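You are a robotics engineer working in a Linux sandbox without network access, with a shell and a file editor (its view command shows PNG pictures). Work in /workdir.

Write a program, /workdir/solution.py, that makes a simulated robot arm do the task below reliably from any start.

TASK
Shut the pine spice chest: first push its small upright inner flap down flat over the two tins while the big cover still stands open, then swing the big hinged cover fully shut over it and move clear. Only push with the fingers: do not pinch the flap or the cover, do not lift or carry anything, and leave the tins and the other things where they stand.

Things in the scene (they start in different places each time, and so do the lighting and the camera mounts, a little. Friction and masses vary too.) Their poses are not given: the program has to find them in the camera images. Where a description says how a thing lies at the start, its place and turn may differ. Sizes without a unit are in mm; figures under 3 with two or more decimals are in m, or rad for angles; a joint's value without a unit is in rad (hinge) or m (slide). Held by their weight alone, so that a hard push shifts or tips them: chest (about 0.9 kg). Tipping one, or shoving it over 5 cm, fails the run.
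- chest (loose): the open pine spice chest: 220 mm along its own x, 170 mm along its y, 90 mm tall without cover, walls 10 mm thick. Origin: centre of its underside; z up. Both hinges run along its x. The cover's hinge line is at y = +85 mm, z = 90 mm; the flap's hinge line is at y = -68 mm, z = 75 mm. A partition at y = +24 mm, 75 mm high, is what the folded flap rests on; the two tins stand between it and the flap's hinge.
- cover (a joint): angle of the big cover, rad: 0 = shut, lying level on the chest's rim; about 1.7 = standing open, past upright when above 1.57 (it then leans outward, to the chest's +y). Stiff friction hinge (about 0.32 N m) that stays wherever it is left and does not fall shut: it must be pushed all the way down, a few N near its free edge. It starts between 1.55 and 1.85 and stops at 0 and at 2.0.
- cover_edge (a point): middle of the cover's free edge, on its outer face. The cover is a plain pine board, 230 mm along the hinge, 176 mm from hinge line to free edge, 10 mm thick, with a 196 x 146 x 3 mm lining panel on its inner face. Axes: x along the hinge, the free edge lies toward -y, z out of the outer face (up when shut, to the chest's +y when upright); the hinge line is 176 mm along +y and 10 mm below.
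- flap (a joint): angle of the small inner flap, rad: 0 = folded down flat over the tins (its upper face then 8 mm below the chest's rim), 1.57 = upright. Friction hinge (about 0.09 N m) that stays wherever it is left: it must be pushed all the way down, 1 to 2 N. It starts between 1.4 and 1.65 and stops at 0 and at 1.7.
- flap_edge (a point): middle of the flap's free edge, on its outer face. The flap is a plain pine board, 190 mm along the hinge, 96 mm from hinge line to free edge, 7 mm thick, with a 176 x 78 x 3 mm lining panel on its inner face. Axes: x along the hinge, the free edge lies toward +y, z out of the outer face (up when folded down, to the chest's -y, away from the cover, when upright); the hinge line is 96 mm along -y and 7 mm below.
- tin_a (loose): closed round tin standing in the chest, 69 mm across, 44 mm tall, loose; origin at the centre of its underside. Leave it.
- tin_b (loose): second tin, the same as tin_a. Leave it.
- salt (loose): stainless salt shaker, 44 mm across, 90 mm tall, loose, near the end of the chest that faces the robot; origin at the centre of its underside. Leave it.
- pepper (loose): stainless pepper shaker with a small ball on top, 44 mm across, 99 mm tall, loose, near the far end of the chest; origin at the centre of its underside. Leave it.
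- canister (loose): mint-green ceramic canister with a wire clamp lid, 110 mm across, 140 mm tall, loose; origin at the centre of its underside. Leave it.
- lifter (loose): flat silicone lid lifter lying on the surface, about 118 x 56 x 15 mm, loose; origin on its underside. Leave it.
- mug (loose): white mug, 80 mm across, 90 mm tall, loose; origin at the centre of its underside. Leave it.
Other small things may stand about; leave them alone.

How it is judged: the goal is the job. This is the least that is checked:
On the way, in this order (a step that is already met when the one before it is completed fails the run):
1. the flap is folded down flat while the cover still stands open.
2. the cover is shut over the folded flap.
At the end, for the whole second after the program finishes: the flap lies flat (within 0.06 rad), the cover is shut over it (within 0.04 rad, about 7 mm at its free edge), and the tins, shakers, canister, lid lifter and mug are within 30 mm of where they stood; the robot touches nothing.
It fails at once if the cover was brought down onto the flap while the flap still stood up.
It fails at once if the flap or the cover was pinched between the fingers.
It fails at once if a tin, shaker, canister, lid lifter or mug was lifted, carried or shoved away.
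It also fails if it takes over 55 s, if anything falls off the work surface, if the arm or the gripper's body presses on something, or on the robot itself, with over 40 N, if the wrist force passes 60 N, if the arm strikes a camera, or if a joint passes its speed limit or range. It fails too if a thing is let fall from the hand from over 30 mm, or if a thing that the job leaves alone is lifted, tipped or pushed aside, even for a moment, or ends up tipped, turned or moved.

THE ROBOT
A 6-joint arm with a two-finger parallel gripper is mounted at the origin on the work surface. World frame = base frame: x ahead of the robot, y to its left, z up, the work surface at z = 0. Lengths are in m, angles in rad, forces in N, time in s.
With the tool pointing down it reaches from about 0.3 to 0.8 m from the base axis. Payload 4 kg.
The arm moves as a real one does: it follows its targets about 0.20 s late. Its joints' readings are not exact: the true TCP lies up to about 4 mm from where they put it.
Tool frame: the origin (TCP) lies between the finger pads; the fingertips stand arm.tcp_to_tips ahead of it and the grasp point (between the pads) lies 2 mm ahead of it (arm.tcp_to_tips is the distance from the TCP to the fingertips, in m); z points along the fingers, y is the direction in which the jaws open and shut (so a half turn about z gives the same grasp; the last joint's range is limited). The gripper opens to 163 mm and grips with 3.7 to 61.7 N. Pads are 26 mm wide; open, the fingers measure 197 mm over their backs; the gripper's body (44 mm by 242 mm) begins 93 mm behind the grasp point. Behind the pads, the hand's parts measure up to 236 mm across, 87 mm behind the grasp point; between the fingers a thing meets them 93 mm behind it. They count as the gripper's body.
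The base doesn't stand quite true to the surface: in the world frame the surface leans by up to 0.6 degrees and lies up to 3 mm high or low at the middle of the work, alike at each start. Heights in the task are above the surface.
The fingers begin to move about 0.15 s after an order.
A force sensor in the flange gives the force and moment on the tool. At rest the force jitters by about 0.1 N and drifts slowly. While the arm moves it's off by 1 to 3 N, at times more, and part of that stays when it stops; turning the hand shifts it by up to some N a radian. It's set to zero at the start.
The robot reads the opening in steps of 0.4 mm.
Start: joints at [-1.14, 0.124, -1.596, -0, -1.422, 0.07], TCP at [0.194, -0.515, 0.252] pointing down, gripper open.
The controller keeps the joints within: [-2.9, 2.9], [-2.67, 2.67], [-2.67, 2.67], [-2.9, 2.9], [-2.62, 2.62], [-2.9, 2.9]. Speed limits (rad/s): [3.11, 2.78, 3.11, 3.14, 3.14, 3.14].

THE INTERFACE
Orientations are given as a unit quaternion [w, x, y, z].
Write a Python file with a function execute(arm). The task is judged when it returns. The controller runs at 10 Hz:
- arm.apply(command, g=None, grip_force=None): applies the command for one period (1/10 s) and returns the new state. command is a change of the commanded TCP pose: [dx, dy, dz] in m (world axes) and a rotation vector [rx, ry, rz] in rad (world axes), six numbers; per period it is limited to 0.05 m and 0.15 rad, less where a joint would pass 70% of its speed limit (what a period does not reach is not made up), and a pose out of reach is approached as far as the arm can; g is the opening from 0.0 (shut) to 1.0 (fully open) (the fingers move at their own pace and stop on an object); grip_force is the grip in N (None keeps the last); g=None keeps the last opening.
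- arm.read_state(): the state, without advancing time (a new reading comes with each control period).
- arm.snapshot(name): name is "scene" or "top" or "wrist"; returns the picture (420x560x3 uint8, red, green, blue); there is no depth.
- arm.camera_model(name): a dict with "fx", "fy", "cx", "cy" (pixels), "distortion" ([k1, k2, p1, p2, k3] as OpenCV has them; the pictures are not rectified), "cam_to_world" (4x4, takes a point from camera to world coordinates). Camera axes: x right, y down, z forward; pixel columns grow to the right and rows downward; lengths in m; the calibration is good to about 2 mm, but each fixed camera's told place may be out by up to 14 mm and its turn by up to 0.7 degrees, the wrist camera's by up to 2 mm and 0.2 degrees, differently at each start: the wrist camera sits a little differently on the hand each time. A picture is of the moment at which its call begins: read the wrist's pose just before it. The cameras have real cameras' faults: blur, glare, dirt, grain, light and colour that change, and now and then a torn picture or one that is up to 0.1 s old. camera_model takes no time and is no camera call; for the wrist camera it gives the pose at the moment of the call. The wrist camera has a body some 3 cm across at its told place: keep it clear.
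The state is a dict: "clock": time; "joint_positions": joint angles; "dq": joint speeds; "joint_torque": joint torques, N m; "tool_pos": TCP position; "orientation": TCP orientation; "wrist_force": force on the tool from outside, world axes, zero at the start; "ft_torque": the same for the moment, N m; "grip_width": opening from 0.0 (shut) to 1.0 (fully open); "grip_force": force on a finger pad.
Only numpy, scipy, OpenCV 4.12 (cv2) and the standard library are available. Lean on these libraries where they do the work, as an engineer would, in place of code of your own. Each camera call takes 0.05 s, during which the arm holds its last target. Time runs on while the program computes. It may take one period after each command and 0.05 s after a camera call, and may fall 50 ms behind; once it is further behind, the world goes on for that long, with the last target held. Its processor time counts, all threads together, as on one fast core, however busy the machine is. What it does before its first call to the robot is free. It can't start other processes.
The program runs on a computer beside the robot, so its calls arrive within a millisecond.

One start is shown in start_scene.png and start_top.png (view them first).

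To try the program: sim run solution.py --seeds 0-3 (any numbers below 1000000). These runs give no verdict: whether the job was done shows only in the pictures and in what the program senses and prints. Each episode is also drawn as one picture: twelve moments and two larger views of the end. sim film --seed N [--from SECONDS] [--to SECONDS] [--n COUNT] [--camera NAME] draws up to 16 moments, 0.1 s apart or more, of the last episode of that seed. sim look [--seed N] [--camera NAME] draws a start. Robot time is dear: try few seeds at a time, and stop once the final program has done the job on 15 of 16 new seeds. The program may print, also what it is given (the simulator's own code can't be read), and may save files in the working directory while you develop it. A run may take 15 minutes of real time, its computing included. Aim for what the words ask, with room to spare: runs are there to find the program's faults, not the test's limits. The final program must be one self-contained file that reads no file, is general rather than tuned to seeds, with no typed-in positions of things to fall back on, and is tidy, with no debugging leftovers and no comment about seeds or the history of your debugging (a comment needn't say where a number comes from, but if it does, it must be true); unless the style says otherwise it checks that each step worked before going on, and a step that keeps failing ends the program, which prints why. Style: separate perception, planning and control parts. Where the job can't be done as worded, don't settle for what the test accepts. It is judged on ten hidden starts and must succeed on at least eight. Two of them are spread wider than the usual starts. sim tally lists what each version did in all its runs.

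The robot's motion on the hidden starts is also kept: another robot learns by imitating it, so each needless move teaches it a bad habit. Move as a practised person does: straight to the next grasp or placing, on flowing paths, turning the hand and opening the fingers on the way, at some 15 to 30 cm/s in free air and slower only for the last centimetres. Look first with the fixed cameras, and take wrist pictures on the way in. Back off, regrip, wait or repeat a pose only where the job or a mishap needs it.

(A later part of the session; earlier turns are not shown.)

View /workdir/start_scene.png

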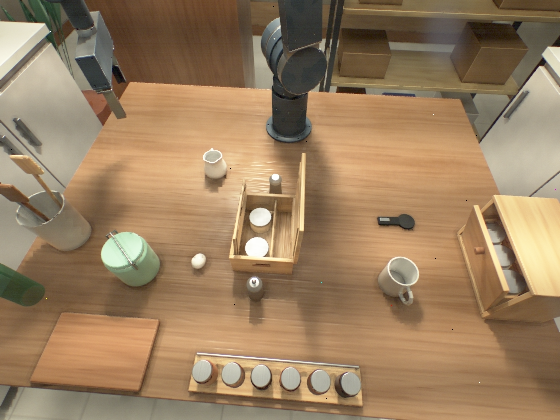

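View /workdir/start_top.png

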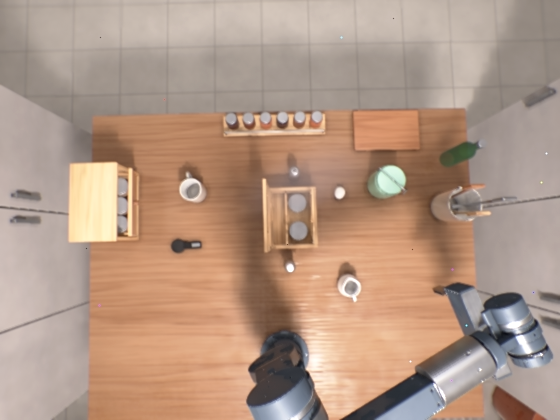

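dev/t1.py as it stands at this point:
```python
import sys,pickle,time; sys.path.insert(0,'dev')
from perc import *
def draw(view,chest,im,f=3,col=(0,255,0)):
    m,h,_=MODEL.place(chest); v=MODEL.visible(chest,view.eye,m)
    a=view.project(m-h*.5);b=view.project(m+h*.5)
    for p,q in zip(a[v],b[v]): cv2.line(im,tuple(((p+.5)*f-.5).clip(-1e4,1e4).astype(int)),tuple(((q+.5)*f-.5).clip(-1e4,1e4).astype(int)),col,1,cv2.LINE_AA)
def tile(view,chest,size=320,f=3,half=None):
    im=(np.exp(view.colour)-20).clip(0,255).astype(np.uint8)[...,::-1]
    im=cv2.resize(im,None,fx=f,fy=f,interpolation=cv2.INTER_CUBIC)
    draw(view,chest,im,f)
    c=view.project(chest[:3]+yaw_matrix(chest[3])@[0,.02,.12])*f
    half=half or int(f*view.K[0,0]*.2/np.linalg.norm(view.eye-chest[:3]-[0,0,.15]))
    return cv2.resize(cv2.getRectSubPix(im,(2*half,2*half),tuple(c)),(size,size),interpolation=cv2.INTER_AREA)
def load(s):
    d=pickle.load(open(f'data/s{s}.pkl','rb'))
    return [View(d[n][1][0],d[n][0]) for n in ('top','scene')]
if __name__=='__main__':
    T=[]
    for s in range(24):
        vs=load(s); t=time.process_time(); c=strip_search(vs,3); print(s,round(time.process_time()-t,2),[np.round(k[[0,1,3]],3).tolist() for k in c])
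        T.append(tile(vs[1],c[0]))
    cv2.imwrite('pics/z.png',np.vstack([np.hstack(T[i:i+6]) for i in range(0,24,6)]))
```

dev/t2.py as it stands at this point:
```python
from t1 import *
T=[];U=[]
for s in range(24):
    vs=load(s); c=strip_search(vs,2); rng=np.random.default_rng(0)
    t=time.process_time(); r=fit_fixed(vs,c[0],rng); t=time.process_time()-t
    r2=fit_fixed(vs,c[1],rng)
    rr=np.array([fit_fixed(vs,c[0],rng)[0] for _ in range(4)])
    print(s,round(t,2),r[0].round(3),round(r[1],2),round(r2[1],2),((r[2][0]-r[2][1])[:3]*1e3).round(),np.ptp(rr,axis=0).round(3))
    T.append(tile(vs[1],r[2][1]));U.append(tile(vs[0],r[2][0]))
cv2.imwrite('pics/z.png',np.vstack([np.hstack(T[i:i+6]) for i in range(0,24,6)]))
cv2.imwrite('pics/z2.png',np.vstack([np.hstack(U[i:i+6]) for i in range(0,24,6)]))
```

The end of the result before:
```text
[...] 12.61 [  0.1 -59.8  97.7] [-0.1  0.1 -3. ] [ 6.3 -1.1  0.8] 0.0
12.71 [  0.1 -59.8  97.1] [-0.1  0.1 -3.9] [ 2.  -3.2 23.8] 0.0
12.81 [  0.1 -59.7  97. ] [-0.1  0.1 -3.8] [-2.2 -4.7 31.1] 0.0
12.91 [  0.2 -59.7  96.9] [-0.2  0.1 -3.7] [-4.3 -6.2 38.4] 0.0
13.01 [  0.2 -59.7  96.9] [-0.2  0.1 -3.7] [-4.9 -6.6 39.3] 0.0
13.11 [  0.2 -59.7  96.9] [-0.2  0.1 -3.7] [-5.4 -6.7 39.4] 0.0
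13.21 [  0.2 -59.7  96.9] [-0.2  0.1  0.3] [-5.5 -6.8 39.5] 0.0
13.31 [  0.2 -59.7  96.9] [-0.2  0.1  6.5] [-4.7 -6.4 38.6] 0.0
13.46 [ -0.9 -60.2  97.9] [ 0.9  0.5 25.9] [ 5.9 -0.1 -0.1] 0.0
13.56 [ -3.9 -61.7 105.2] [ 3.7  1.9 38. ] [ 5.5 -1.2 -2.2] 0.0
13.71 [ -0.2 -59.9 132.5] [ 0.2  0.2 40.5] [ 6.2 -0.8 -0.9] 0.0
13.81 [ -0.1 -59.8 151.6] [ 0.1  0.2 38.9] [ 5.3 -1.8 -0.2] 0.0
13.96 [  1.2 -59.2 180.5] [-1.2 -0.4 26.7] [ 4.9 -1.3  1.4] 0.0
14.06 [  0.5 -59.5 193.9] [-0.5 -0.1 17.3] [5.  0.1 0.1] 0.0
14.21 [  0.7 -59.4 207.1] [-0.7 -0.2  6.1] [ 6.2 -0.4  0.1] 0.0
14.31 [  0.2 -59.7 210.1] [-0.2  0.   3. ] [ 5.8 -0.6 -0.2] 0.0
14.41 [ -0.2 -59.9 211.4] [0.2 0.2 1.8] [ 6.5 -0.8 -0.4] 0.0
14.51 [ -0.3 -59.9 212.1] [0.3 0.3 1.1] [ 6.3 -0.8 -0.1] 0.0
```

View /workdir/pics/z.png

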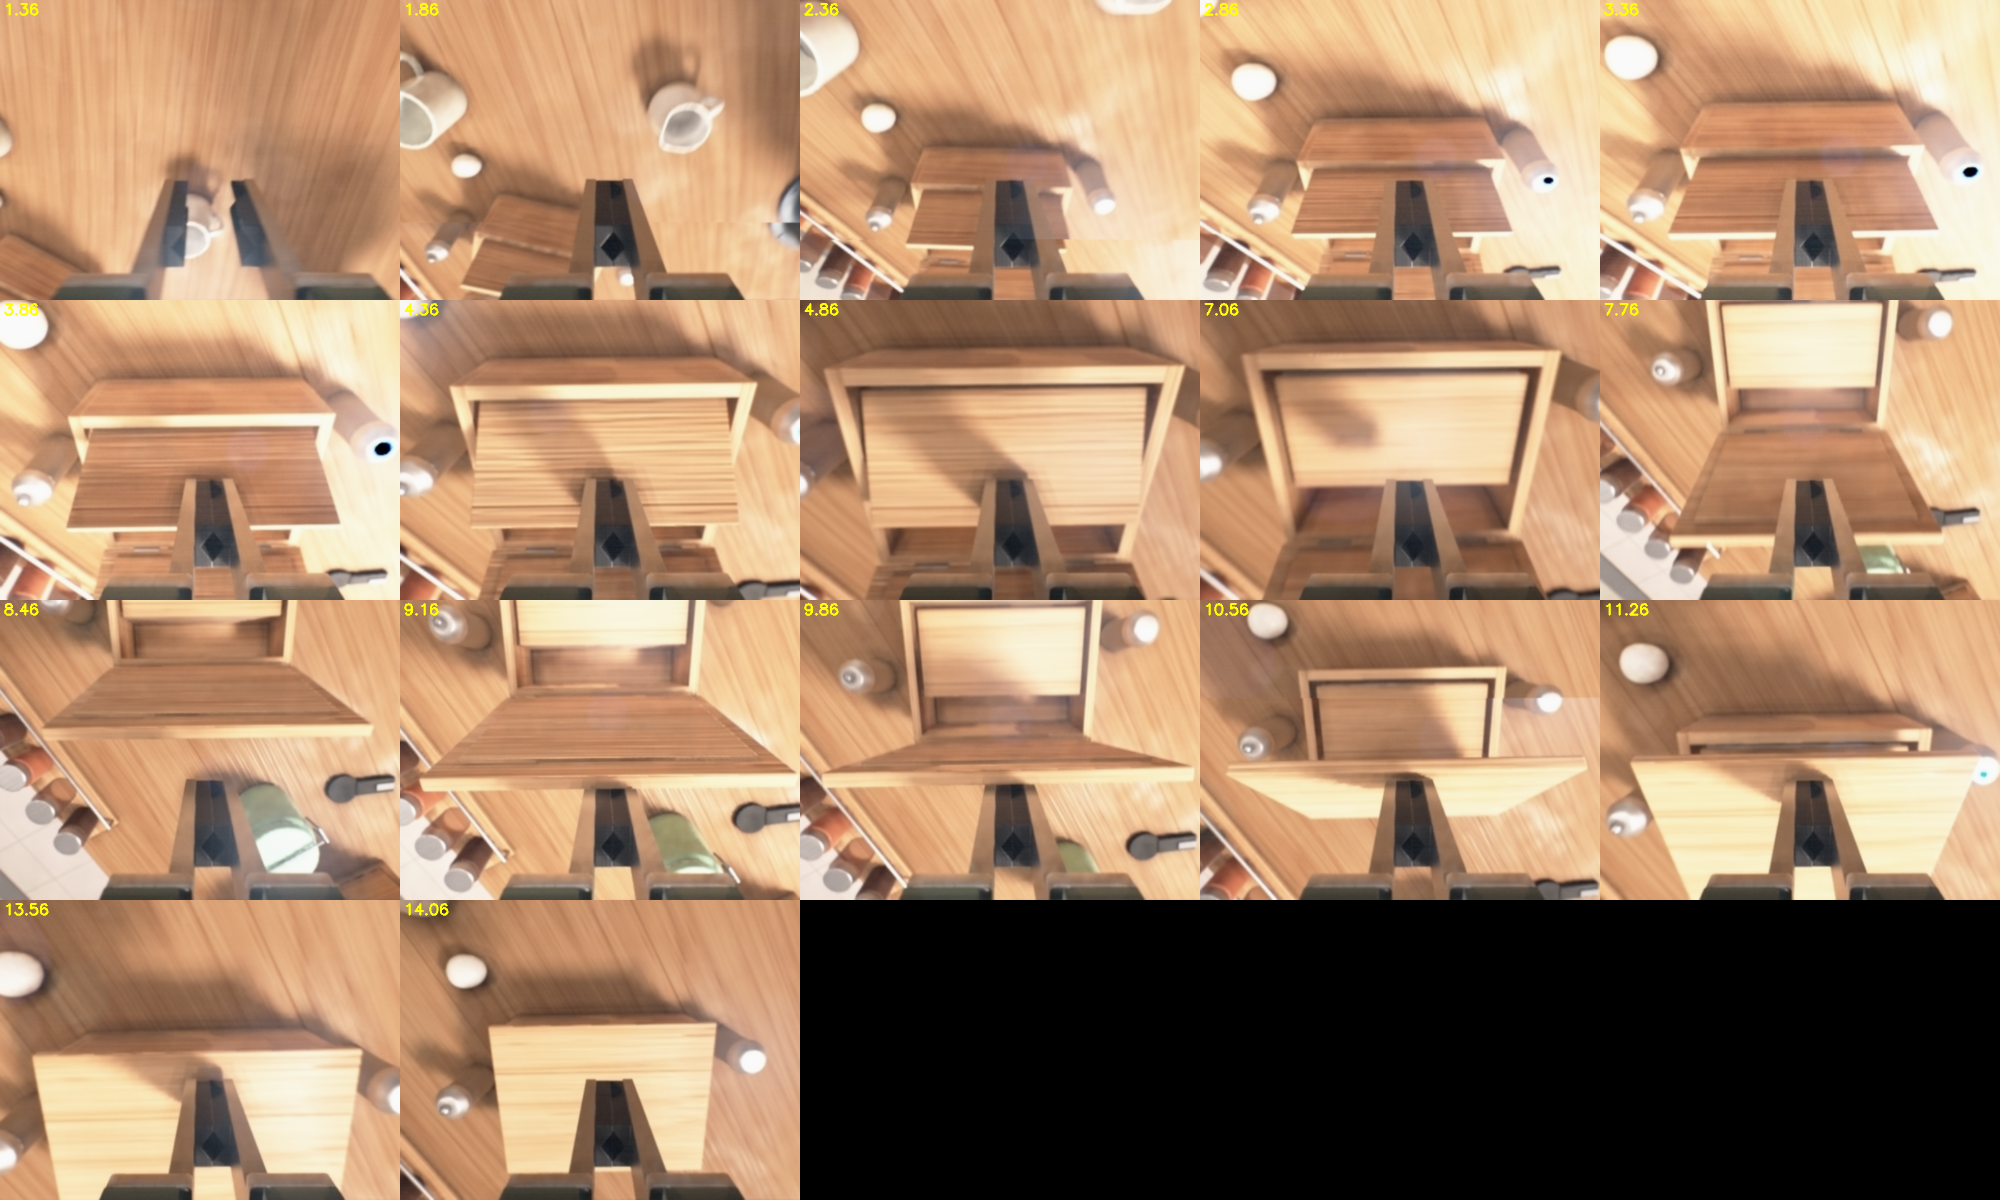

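```bash
cd /workdir; cat >> dev/perc.py <<'E'


def behind_fingers(pixels):
    """Which wrist-picture pixels the shut fingers and their carriages cover."""
    off_centre, row = np.abs(pixels[:, 0] - 290), pixels[:, 1]
    return ((row > 240) & (off_centre < 45 + 0.3 * (row - 250))) | ((row > 370) & (off_centre < 185))


def fit_wrist(view, chest, spread, rng):
    chest = chest.copy()
    start=chest.copy()
    for scale, reach, blur in ((1.0, 45, 2.5), (0.25, 12, 0.8)):
        evidence = EdgeEvidence(view, chest, reach, behind_fingers)
        if evidence.count < MIN_PIECES:
            return chest, 0.0,0
        evidence.blur(blur)
        change = maximise(lambda t: evidence.support(t).sum(axis=1) - 0.25 * np.sum(((chest + t - start) / spread) ** 2, axis=1), scale * spread, rng, rounds=9, samples=500)
        chest += change
    return chest, evidence.quality(change),evidence.count
E
cat > dev/t4.py <<'E'
from t1 import *
np.set_printoptions(suppress=True,linewidth=200)
T=[]
for f in ('54','60'):
  chest,L,P=pickle.load(open(f'data/log_{f}.pkl','rb')); Rc=yaw_matrix(chest[3]); rng=np.random.default_rng(0)
  print(chest); high=False
  for s,m,im in P:
    tip=Rc.T@(s['tool_pos']-chest[:3]); c=chest.copy()
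    if tip[1]<-.4 : continue
    if tip[1]>-.09 and s['clock']<6.5: continue
    if s['clock']>6.5:
        c[5]=0
        if 9.2<s['clock']<13.4: continue
        if s['clock']>13.4: c[4]=0
    t=time.process_time(); v=View(im,m); r,q,n=fit_wrist(v,c,np.array([.01,.01,.005,.015,.04,.05]),rng)
    print('%.2f'%s['clock'],(tip*1e3).round(),(Rc.T@(r-c)[:3]*1e3).round(1),(r-c)[3:].round(3),round(q,2),n,round(time.process_time()-t,3))
    i=(np.exp(v.colour)-20).clip(0,255).astype(np.uint8)[...,::-1].copy();draw(v,r,i,1); cv2.putText(i,'%.2f'%s['clock'],(5,20),0,.7,(0,255,255),2); T.append(cv2.resize(i,(480,360)))
T=T[1::3][:16]
while len(T)<16:T.append(T[0]*0)
cv2.imwrite('pics/z.png',np.vstack([np.hstack(T[i:i+4]) for i in range(0,16,4)]))
E
OMP_NUM_THREADS=1 python3 dev/t4.py
cat > dev/kin.py <<'E'
import pickle,numpy as np
from scipy.spatial.transform import Rotation as R
from scipy.optimize import least_squares
L=sum([pickle.load(open(f'data/log_{f}.pkl','rb'))[1] for f in('54','60')],[])
Q=np.array([l[0]['joint_positions'] for l in L]);P=np.array([l[0]['tool_pos'] for l in L]);O=R.from_quat([l[0]['orientation'] for l in L],scalar_first=True)
print(Q.min(0),Q.max(0))
import itertools
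def rots(Q,sg):
    out=[];r=R.identity(len(Q))
    for i,a in enumerate('zyyzyz'):
        r=r*R.from_euler(a,sg[i]*Q[:,i]);out.append(r)
    return out
best=min((( (rots(Q,sg)[-1].inv()*O)*(rots(Q,sg)[-1].inv()*O).mean().inv()).magnitude().max(),sg) for sg in itertools.product((1,-1),repeat=6))
print(best); sg=best[1]; rr=rots(Q,sg); E=(rr[-1].inv()*O).mean(); print(E.as_rotvec())
A=np.concatenate([np.tile(np.eye(3)[:,2:],(len(Q),1,1)),rr[0].as_matrix()[:,:,:2],rr[1].as_matrix()[:,:,[0,2]],rr[2].as_matrix()[:,:,[0,2]],rr[3].as_matrix()[:,:,[1]],rr[5].as_matrix()[:,:,[2]]],2)
x=np.linalg.lstsq(A.reshape(-1,A.shape[2]),P.ravel(),rcond=None)[0];print(x.round(4),np.abs(A@x-P).max())
E
python3 dev/kin.py
```

View /workdir/pics/z.png

```text
[ 0.54086831 -0.01698344  0.         -0.5149721   1.76075638  1.54906507]
1.86 [ -23. -342.  265.] [0. 0. 0.] [0. 0. 0.] 0.0 0 0.023
2.11 [ -15. -274.  257.] [0. 0. 0.] [0. 0. 0.] 0.0 0 0.018
2.36 [  -8. -210.  239.] [ 6.7 -1.  -0. ] [ 0.003  0.    -0.07 ] 1.9 46 0.034
2.61 [  -3. -162.  217.] [ 8.   6.8 -6. ] [ 0.008  0.001 -0.036] 1.91 53 0.034
2.86 [  -1. -132.  192.] [ 5.5  0.7 -3.1] [ 0.014  0.001 -0.024] 1.89 59 0.032
3.11 [  -0. -112.  174.] [ 5.2  0.4 -2.8] [ 0.015 -0.    -0.027] 1.9 57 0.032
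3.36 [ -0. -96. 166.] [ 5.   0.5 -3.1] [ 0.014  0.001 -0.031] 1.86 57 0.03
6.71 [-0. -1. 95.] [ 3.9  1.2 -2.1] [ 0.01   0.    -0.007] 2.1 74 0.038
7.06 [ -1.   3. 142.] [ 4.4  1.5 -2.5] [0.01  0.025 0.005] 1.91 92 0.04
7.41 [ -0.  23. 224.] [ 5.2  2.  -2.8] [0.011 0.047 0.018] 2.07 90 0.04
7.76 [  0.  69. 292.] [ 5.7  3.2 -3.7] [0.014 0.02  0.01 ] 2.0 79 0.04
8.11 [  0. 127. 311.] [ 5.8  4.4 -4.3] [0.015 0.004 0.002] 2.0 79 0.036
8.46 [ -0. 167. 285.] [ 5.6  3.6 -6.6] [0.015 0.006 0.006] 2.05 73 0.037
8.81 [ -2. 159. 255.] [ 5.1  3.6 -5.2] [0.013 0.003 0.004] 2.01 77 0.035
9.16 [  0. 141. 253.] [ 5.2  3.9 -5.9] [ 0.016 -0.015  0.01 ] 2.09 75 0.036
13.56 [ -4. -62. 119.] [ 3.6  1.2 -2.4] [ 0.015 -0.001  0.   ] 2.15 36 0.029
13.81 [ -0. -60. 166.] [ 4.2  2.2 -2.2] [ 0.013 -0.002 -0.   ] 2.21 36 0.029
14.06 [  1. -60. 208.] [ 4.5  2.5 -2.8] [ 0.014 -0.001  0.   ] 2.35 40 0.03
[0.6006109  0.16837069 0.         0.60437006 1.76694901 1.55436448]
0.60 [-721. -332.  254.] [0. 0. 0.] [0. 0. 0.] 0.0 0 0.015
0.85 [-702. -326.  255.] [0. 0. 0.] [0. 0. 0.] 0.0 0 0.013
1.10 [-662. -315.  257.] [0. 0. 0.] [0. 0. 0.] 0.0 0 0.012
1.35 [-598. -298.  261.] [0. 0. 0.] [0. 0. 0.] 0.0 0 0.011
1.60 [-532. -279.  263.] [0. 0. 0.] [0. 0. 0.] 0.0 0 0.013
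1.85 [-465. -260.  266.] [0. 0. 0.] [0. 0. 0.] 0.0 0 0.016
2.10 [-397. -243.  266.] [ -0.6 -14.2  -0.9] [ 0.002 -0.    -0.002] 1.69 45 0.031
2.35 [-330. -225.  265.] [ 7.3 -7.5  4.6] [ 0.004 -0.     0.035] 1.51 55 0.033
2.60 [-263. -207.  261.] [  1.4 -13.5  -0.2] [ 0.003 -0.    -0.005] 1.57 78 0.04
2.85 [-196. -189.  254.] [  4.3 -10.5  -2.7] [ 0.009  0.004 -0.005] 1.52 92 0.04
3.10 [-131. -170.  242.] [  4.3 -10.3  -2.9] [ 0.002 -0.013 -0.002] 1.69 80 0.044
3.35 [ -74. -151.  225.] [10.2 -8.4 -4.6] [0.004 0.006 0.001] 1.78 65 0.037
3.60 [ -35. -136.  205.] [  4.7 -10.1  -2.8] [-0.    -0.001  0.002] 1.84 62 0.037
3.85 [ -12. -123.  186.] [ 4.1 -8.7 -4.7] [ 0.001  0.003 -0.008] 1.86 63 0.036
4.10 [  -2. -108.  171.] [ 3.8 -9.1 -3.6] [0.    0.003 0.002] 1.78 61 0.035
4.35 [ -0. -93. 165.] [ 4.  -9.4 -3.1] [ 0.001  0.002 -0.061] 1.91 59 0.036
7.65 [-0. -1. 93.] [ 3.1 -7.4 -3.6] [ 0.001 -0.    -0.012] 2.16 72 0.038
8.00 [ -1.   3. 142.] [ 3.8 -7.6 -4. ] [-0.     0.012 -0.007] 1.92 94 0.043
8.35 [  0.  23. 224.] [ 4.6 -7.5 -4. ] [ 0.001  0.034 -0.006] 2.07 92 0.041
8.70 [  1.  69. 289.] [ 5.5 -6.8 -4.5] [ 0.003  0.023 -0.005] 1.99 77 0.038
9.05 [  1. 127. 311.] [ 5.9 -5.8 -4.6] [ 0.002  0.014 -0.006] 2.03 79 0.04
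14.45 [  0. -60. 109.] [ 3.5 -6.1 -4.5] [ 0.003 -0.003  0.001] 2.14 36 0.03
14.70 [ -4. -58. 117.] [ 3.  -6.1 -1.1] [0.001 0.001 0.   ] 2.18 36 0.034
14.95 [  0. -60. 165.] [ 4.2 -6.3 -4.3] [-0.    -0.004  0.   ] 2.16 38 0.032
15.20 [  1. -60. 207.] [ 4.6 -6.6 -4.8] [ 0.    -0.004 -0.   ] 2.16 40 0.033
[-1.13970966e+00 -6.13347843e-02 -1.89025443e+00 -1.03151728e-03
 -1.69738417e+00  7.03165094e-02] [ 0.5988118   0.66716127 -1.05390555  0.3691525  -1.0376623   2.33887815]
(np.float64(8.99093095989455e-16), (1, 1, -1, 1, -1, 1))
[ 5.15907673e-18 -6.97573700e-16  3.14159265e+00]
[ 0.2974 -0.      0.0154  0.      0.362   0.      0.5095 -0.054   0.3285] 7.494005416219807e-16
```

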